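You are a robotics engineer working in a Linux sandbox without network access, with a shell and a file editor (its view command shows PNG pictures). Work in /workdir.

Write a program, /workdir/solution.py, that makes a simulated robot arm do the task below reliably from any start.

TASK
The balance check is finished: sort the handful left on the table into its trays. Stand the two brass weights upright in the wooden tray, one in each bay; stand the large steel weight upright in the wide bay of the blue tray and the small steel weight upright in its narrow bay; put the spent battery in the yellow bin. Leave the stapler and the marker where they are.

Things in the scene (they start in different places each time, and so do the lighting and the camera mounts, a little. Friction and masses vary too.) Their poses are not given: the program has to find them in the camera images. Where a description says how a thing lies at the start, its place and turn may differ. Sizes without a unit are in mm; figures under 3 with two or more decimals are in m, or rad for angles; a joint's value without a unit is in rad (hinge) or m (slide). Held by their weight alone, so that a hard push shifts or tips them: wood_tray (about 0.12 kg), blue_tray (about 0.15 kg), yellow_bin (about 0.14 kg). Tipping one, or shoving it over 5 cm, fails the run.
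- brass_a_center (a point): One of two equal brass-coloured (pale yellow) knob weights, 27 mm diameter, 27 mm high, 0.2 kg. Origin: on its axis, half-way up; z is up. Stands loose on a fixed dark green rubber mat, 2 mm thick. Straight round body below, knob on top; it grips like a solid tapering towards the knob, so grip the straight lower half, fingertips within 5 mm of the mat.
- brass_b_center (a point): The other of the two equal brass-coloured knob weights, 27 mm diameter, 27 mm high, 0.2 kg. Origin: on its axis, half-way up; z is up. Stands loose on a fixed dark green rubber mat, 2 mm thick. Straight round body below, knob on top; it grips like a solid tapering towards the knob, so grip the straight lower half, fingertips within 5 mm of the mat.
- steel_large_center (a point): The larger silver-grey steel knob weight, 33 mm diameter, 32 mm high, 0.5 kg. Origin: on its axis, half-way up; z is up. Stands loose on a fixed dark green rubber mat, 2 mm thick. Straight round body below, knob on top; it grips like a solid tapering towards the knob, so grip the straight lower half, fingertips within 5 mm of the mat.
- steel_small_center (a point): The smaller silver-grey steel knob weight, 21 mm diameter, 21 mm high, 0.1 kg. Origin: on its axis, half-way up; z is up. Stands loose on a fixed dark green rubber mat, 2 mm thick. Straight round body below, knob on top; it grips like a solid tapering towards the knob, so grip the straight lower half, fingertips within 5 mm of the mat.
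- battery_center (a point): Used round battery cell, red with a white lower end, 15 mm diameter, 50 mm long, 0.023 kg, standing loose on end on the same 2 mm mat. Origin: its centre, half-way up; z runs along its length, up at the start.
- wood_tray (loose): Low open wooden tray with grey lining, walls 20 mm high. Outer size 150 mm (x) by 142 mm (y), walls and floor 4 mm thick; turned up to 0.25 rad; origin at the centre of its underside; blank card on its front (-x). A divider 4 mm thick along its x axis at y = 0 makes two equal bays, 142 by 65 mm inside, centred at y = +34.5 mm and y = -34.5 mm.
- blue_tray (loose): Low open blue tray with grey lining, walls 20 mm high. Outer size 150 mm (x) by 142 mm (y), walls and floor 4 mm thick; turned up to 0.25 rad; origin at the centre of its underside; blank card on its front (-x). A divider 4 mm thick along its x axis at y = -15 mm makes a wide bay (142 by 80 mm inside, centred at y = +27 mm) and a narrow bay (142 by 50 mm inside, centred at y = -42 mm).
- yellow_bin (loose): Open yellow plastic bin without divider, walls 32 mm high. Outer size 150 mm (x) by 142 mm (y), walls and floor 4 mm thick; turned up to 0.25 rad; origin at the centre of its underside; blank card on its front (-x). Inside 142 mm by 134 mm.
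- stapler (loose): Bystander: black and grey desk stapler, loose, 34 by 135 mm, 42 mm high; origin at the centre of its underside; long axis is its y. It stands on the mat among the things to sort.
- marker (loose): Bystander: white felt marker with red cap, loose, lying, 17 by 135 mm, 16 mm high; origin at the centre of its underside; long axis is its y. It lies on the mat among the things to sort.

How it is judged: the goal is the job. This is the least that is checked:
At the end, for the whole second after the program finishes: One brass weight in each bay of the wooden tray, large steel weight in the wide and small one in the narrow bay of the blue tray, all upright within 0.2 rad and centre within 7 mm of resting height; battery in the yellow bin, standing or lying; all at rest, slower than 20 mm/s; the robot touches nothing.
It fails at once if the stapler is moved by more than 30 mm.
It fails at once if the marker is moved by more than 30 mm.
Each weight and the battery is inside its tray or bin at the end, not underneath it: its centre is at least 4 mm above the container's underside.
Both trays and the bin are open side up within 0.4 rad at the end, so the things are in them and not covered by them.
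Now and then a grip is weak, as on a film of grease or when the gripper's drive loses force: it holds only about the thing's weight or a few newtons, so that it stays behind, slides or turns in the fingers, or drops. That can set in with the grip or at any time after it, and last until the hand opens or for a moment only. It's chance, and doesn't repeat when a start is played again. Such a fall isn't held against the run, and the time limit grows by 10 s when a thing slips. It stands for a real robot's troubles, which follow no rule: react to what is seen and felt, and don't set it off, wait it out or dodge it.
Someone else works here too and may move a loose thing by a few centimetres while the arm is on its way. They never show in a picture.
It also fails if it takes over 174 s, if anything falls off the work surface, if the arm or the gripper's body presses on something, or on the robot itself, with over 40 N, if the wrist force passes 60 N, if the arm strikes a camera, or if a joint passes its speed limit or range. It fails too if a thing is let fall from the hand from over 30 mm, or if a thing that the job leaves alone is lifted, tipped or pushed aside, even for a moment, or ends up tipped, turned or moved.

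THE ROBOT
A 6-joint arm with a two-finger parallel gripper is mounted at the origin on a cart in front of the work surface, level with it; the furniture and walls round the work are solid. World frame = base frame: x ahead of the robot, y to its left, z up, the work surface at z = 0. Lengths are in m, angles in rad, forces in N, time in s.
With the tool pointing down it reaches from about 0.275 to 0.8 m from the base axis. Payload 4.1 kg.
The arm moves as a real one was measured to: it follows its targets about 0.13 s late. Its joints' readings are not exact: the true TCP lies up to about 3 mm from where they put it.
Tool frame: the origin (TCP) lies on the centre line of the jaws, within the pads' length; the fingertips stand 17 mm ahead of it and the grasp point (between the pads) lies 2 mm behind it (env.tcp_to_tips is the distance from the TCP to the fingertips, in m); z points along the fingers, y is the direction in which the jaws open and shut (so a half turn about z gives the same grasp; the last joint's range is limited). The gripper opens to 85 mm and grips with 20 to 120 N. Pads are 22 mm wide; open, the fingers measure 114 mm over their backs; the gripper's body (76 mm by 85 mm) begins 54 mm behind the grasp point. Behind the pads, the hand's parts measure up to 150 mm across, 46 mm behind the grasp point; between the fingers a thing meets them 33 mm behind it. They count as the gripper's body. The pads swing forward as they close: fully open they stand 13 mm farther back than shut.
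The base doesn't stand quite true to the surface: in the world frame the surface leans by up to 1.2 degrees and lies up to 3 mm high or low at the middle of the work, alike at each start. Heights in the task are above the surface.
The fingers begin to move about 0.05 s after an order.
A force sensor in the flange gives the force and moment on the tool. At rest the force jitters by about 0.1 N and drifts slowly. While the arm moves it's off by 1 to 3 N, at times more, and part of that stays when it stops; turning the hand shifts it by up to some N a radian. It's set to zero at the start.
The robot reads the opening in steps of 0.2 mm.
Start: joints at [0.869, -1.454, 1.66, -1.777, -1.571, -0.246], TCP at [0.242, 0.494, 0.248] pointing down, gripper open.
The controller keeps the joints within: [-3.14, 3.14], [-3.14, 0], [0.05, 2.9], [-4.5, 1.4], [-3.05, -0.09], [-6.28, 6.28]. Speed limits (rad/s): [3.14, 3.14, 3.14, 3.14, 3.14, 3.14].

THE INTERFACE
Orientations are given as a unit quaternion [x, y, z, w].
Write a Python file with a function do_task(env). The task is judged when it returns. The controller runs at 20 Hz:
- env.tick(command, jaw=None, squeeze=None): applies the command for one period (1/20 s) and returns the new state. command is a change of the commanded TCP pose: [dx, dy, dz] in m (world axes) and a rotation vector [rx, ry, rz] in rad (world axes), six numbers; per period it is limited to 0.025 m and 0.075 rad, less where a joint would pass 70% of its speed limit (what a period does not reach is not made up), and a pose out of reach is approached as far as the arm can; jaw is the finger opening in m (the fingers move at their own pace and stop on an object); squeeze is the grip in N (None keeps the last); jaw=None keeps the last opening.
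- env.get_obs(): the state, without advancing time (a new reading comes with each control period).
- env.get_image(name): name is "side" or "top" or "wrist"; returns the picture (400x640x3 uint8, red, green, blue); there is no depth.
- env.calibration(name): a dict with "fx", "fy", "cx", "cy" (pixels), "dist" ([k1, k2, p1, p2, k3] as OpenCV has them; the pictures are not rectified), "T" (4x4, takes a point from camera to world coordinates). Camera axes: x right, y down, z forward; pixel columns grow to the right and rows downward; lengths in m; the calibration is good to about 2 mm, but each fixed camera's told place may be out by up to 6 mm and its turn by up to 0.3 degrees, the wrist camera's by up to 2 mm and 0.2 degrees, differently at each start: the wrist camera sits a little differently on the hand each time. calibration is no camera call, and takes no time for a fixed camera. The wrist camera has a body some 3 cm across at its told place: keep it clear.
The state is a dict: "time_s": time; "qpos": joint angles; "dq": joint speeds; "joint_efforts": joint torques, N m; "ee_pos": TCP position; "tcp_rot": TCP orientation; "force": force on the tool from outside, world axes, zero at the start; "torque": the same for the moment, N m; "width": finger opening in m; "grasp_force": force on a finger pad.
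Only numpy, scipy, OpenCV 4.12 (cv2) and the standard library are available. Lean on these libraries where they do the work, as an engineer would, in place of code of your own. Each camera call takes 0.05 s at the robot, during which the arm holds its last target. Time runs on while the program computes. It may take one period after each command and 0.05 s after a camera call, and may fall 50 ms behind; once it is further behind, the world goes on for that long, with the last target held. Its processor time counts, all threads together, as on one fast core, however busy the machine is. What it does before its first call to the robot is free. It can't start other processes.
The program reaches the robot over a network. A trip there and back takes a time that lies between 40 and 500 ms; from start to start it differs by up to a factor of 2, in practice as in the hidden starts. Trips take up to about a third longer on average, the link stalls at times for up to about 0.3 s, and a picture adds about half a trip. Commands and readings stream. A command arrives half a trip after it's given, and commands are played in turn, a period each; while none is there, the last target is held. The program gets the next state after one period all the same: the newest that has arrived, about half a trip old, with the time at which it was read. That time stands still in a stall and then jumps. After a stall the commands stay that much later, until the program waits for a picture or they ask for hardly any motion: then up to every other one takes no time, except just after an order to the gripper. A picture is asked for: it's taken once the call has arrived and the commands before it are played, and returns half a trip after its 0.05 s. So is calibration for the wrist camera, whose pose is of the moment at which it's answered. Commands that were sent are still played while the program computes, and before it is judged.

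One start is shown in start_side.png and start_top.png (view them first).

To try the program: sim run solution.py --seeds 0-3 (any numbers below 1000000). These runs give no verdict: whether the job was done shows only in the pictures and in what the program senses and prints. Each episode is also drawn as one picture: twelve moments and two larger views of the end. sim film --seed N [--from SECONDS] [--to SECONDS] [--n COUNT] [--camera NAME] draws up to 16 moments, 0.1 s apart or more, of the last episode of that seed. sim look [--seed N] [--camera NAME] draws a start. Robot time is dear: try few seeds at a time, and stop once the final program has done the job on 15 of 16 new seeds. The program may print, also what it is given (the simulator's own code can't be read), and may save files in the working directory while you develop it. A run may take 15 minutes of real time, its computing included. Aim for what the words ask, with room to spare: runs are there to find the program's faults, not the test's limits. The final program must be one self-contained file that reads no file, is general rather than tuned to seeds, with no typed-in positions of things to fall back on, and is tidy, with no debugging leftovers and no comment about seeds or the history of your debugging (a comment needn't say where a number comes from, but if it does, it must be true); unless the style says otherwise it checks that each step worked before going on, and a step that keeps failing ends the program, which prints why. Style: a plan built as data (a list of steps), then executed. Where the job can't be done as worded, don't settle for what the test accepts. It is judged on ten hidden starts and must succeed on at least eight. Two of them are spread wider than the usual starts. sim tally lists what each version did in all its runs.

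View /workdir/start_side.png

View /workdir/start_top.png

```bash
cd /workdir; ls -la; sim --help; sim run --help; sim look --help; sim film --help; nproc; python3 -V
```

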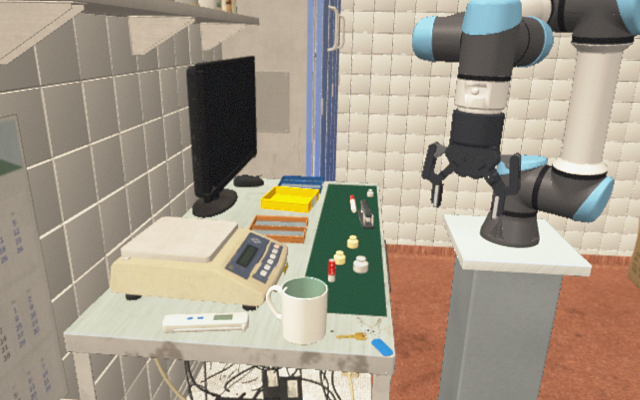

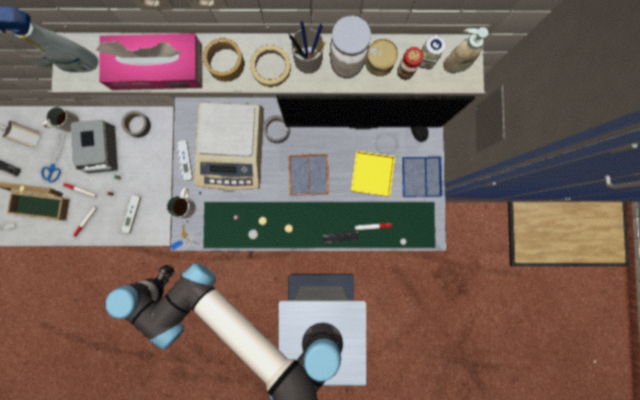

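```text
total 800
drwxr-xr-x  3 agent agent   4096 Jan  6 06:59 .
drwxr-xr-x 23 root  root    4096 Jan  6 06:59 ..
drwxr-xr-x  2 agent agent   4096 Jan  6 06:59 pics
-rw-r--r--  1 agent agent 407238 Jan  1  1970 start_side.png
-rw-r--r--  1 agent agent 393568 Jan  1  1970 start_top.png
usage: sim [-h] {run,look,film,tally} ...

positional arguments:
  {run,look,film,tally}

options:
  -h, --help            show this help message and exit
usage: sim run [-h] [--seeds SEEDS] [--film] program

positional arguments:
  program

options:
  -h, --help     show this help message and exit
  --seeds SEEDS
  --film
usage: sim look [-h] [--seed SEED] [--camera CAMERA]

options:
  -h, --help       show this help message and exit
  --seed SEED
  --camera CAMERA
usage: sim film [-h] [--seed SEED] [--from START] [--to STOP] [--n N]
                [--camera CAMERA]

options:
  -h, --help       show this help message and exit
  --seed SEED
  --from START
  --to STOP
  --n N
  --camera CAMERA
4
Python 3.13.15
```

```bash
cd /workdir; for s in 0 1 2 3 4 5; do sim look --seed $s --camera top; done; sim look --seed 0 --camera wrist; sim look --seed 0; ls pics; python3 -c "import cv2,scipy,numpy;print(cv2.__version__,scipy.__version__,numpy.__version__)"; python3 -c "import matplotlib"; sim tally
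```

```text
picture: /workdir/pics/look_1.png
picture: /workdir/pics/look_2.png
picture: /workdir/pics/look_3.png
picture: /workdir/pics/look_4.png
picture: /workdir/pics/look_5.png
picture: /workdir/pics/look_6.png
picture: /workdir/pics/look_7.png
picture: /workdir/pics/look_8.png
look_1.png
look_2.png
look_3.png
look_4.png
look_5.png
look_6.png
look_7.png
look_8.png
4.12.0 1.16.1 2.3.5
no runs yet
Traceback (most recent call last):
  File "<string>", line 1, in <module>
    import matplotlib
ModuleNotFoundError: No module named 'matplotlib'
```

```bash
cd /workdir; python3 -c "
import cv2,numpy as np
ims=[cv2.imread(f'pics/look_{i}.png') for i in range(1,9)]
print([i.shape for i in ims])
c=[cv2.resize(i[80:270,160:470],None,fx=2.5,fy=2.5,interpolation=cv2.INTER_CUBIC) for i in ims[:6]]
cv2.imwrite('m.png',np.vstack([np.hstack(c[i:i+2]) for i in (0,2,4)]))
"
```

View /workdir/m.png

View /workdir/pics/look_7.png

```text
[(400, 640, 3), (400, 640, 3), (400, 640, 3), (400, 640, 3), (400, 640, 3), (400, 640, 3), (400, 640, 3), (400, 640, 3)]
```

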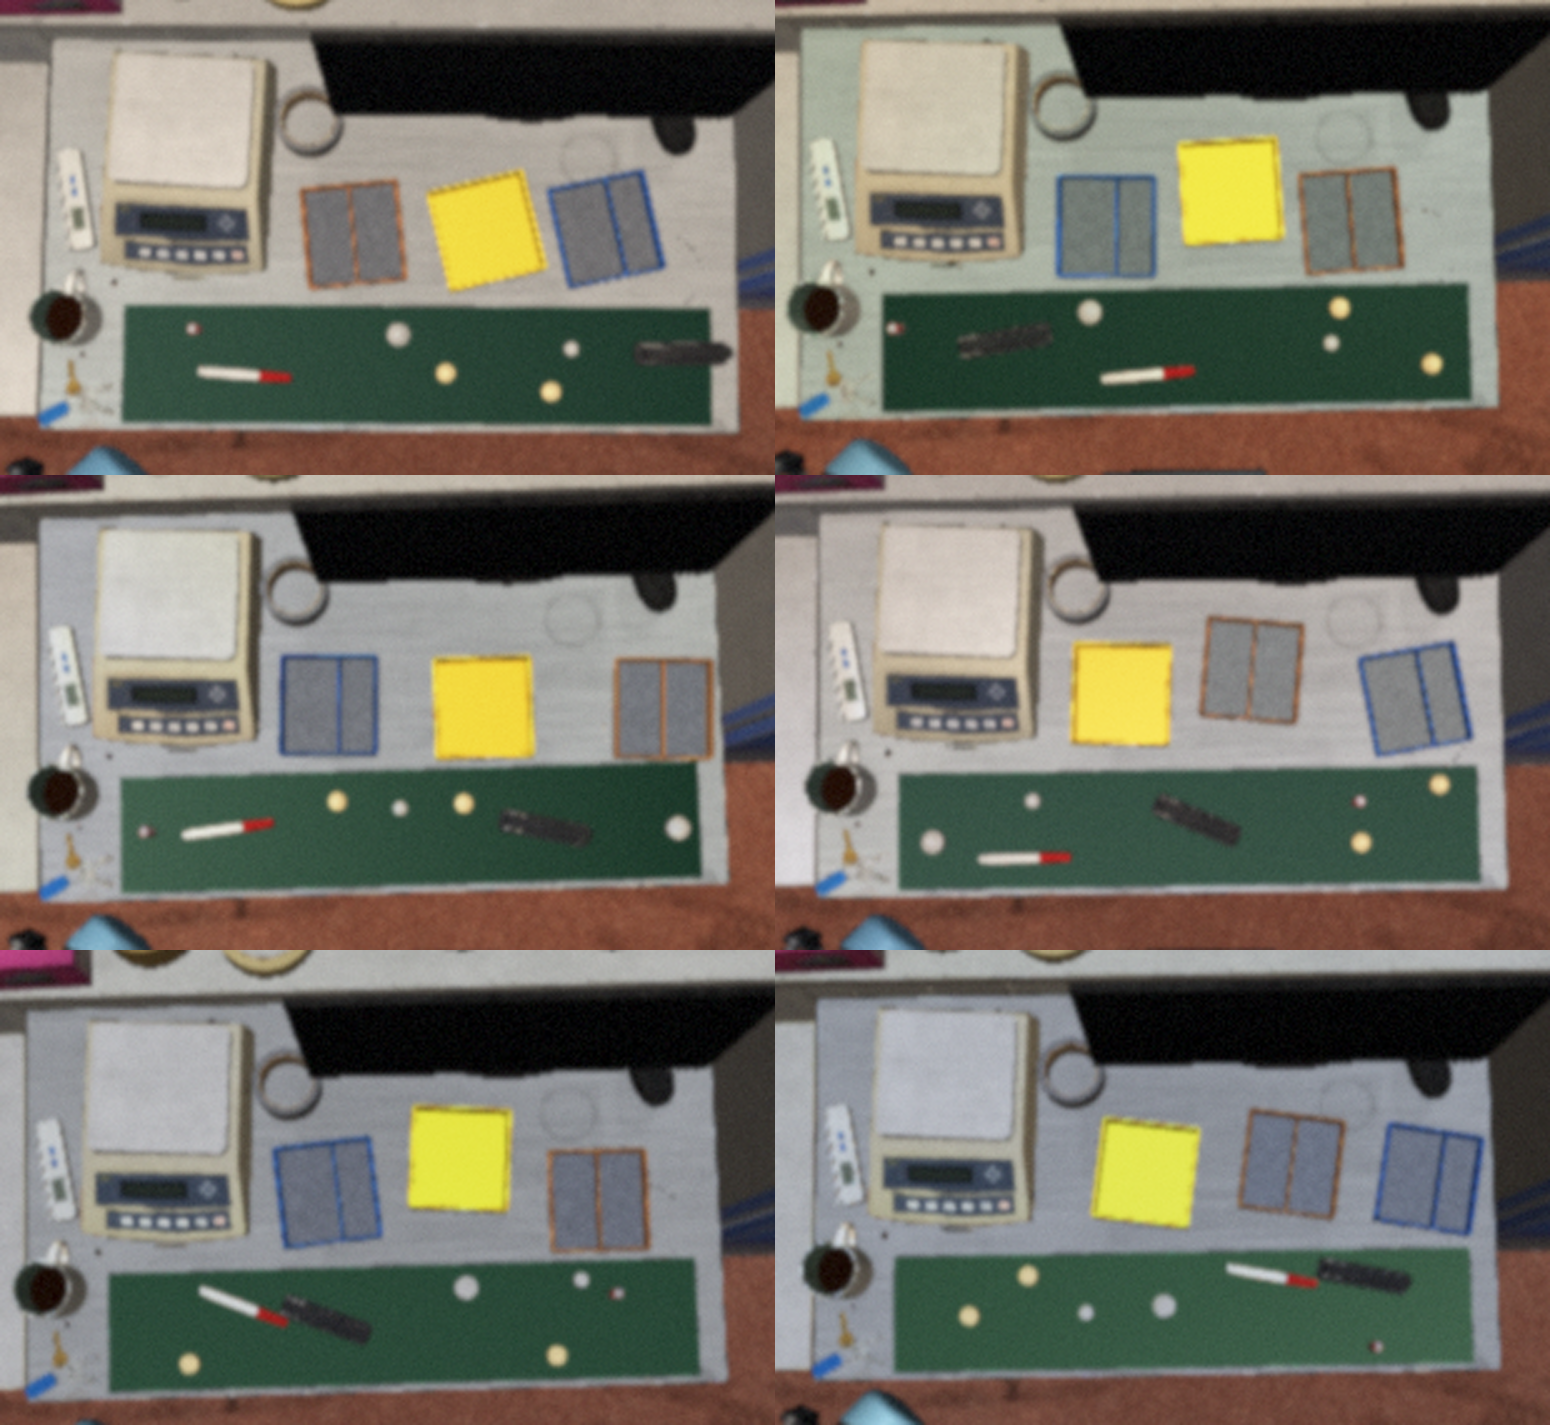

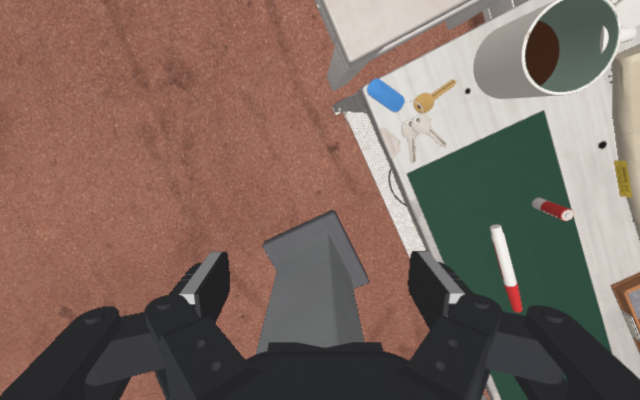

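```bash
cd /workdir; mkdir -p dev data; cat > dev/p0.py <<'E'
import numpy as np, pickle, time
np.set_printoptions(precision=4,suppress=True,linewidth=160)
def do_task(env):
    print([a for a in dir(env) if not a.startswith('__')])
    o=env.get_obs(); print(o, env.tcp_to_tips)
    d={}
    for n in ('top','side','wrist'):
        c=env.calibration(n); print(n,c, env.get_obs()['time_s'])
        d[n]=(env.get_image(n),c); print(env.get_obs()['time_s'])
    for i in range(10):
        o=env.tick([0,0,0.005,0,0,0]); print(o['time_s'],o['ee_pos'])
    for i in range(20):
        o=env.tick([0,0,0,0,0,0],jaw=0.0); print(o['time_s'],o['ee_pos'],o['width'],o['grasp_force'],o['force'])
    pickle.dump(d,open('/workdir/data/p0.pkl','wb'))
E
sim run dev/p0.py --seeds 0; ls data pics
```

```text
seed 0: ran (4.08 s)
  peaks (forces smoothed over 0.04 s; joint_speed as a share of its limit): {'wrist_N': 0.82, 'joint_speed': 0.08}
  printed:
    ['Unreachable', 'calibration', 'get_image', 'get_obs', 'tcp_to_tips', 'tick']
    {'time_s': 0.0, 'qpos': array([ 0.8689, -1.4535,  1.66  , -1.7773, -1.5708, -0.2461]), 'dq': array([ 0.0009, -0.0003, -0.0021, -0.0007, -0.0015, -0.0006]), 'joint_efforts': array([  0.5872, -28.3118, -22.6007,  -2.505 ,   0.0238,   0.004 ]), 'ee_pos': array([0.2421, 0.4938, 0.2483]), 'tcp_rot': array([ 0.8486,  0.5291, -0.    ,  0.    ]), 'force': array([0., 0., 0.]), 'torque': array([-0.0001, -0.001 ,  0.0006]), 'grasp_force': 0.0, 'width': 0.085383} 0.017
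    top {'fx': 435.2754379697667, 'fy': 435.2754379697667, 'cx': 323.5442127386158, 'cy': 197.16090874148534, 'dist': array([-0.0004,  0.    ,  0.    ,  0.    ,  0.    ]), 'T': array([[ 0.0026, -0.9955,  0.0943,  0.3881],
           [-1.    , -0.003 , -0.0034,  0.0272],
           [ 0.0037, -0.0943, -0.9955,  1.5913],
           [ 0.    ,  0.    ,  0.    ,  1.    ]])} 0.0
    0.225
    side {'fx': 482.5130751733057, 'fy': 482.5130751733057, 'cx': 319.69333936763053, 'cy': 204.97485106269338, 'dist': array([-0.0052,  0.    ,  0.    ,  0.    ,  0.    ]), 'T': array([[-0.995 , -0.0033,  0.1   ,  0.3829],
           [-0.0953,  0.3363, -0.9369,  1.2429],
           [-0.0305, -0.9418, -0.3349,  0.494 ],
           [ 0.    ,  0.    ,  0.    ,  1.    ]])} 0.225
    0.575
    wrist {'fx': 300.40359151852704, 'fy': 300.40359151852704, 'cx': 311.72501509758695, 'cy': 200.25605378581625, 'dist': array([0.0092, 0.    , 0.    , 0.    , 0.    ]), 'T': array([[ 0.8978, -0.4234, -0.1207,  0.2706],
           [-0.4403, -0.8638, -0.245 ,  0.5572],
           [-0.0006,  0.2732, -0.962 ,  0.3752],
           [ 0.    ,  0.    ,  0.    ,  1.    ]])} 0.775
    1.0833
    1.1333 [0.2421 0.4938 0.2483]
    1.1833 [0.2421 0.4938 0.2483]
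    1.2167 [0.2421 0.4938 0.2483]
    1.2583 [0.2421 0.4938 0.2483]
    1.3083 [0.242  0.4938 0.2484]
    1.375 [0.242  0.4937 0.2504]
    1.4083 [0.242  0.4937 0.2526]
    1.45 [0.242  0.4938 0.256 ]
    1.5333 [0.2421 0.4939 0.2638]
    1.5583 [0.2421 0.4939 0.2662]
    1.6 [0.2421 0.4939 0.2704] 0.085383 0.0 [-0.0288  0.7672 -0.5905]
    1.65 [0.2421 0.4939 0.2753] 0.085383 0.0 [ 0.279   0.6573 -0.2321]
    1.7 [0.2421 0.4939 0.2803] 0.085383 0.0 [-0.2171 -0.0331 -0.4966]
    1.775 [0.2421 0.4939 0.2878] 0.085383 0.0 [-0.209   0.6804 -0.5302]
    1.8333 [0.2422 0.4939 0.2932] 0.085383 0.0 [-0.0904  0.1855  0.5252]
    1.8917 [0.2422 0.494  0.2963] 0.080908 0.0 [0.3209 0.2978 0.2958]
    1.925 [0.2422 0.4939 0.2972] 0.076612 0.0 [ 0.4659  0.2655 -0.2232]
    1.95 [0.2421 0.4939 0.2976] 0.073211 0.0 [ 0.3729  0.3181 -0.2389]
    2.025 [0.2421 0.4939 0.2981] 0.06265 0.0 [-0.0418  0.5047 -0.5968]
    2.075 [0.2421 0.4939 0.2982] 0.055311 0.0 [ 0.1282  0.291  -0.7339]
    2.1333 [0.2421 0.4939 0.2983] 0.04654 0.0 [ 0.0244  0.3438 -0.6736]
    2.1667 [0.2421 0.4938 0.2983] 0.041349 0.0 [-0.1162  0.3546 -0.7525]
    2.2167 [0.2421 0.4938 0.2983] 0.033472999999999996 0.0 [-0.0707  0.3767 -0.7788]
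    2.2833 [0.2421 0.4938 0.2983] 0.022912 0.0 [-0.1402  0.2043 -0.7398]
    2.3 [0.2421 0.4938 0.2983] 0.020227 0.0 [-0.1349  0.4216 -0.796 ]
    2.35 [0.2421 0.4938 0.2983] 0.012350999999999999 0.0 [-0.0129  0.2668 -0.571 ]
    2.4333 [0.2421 0.4938 0.2983] 0.000716 0.0 [-0.1436  0.3008 -0.7296]
    2.4583 [0.2421 0.4938 0.2983] 0.000179 0.0 [ 0.1709  0.3845 -0.7822]
    2.5083 [0.2421 0.4938 0.2983] 0.0 0.0 [-0.1799  0.4141 -0.7819]
    2.5667 [0.2421 0.4938 0.2983] 0.0 0.0 [ 0.0096  0.2704 -0.7116]
seed 0 drawn, picture: /workdir/pics/film_1_0.png
1 run
data:
p0.pkl

pics:
film_1_0.png
look_1.png
look_2.png
look_3.png
look_4.png
look_5.png
look_6.png
look_7.png
look_8.png
```

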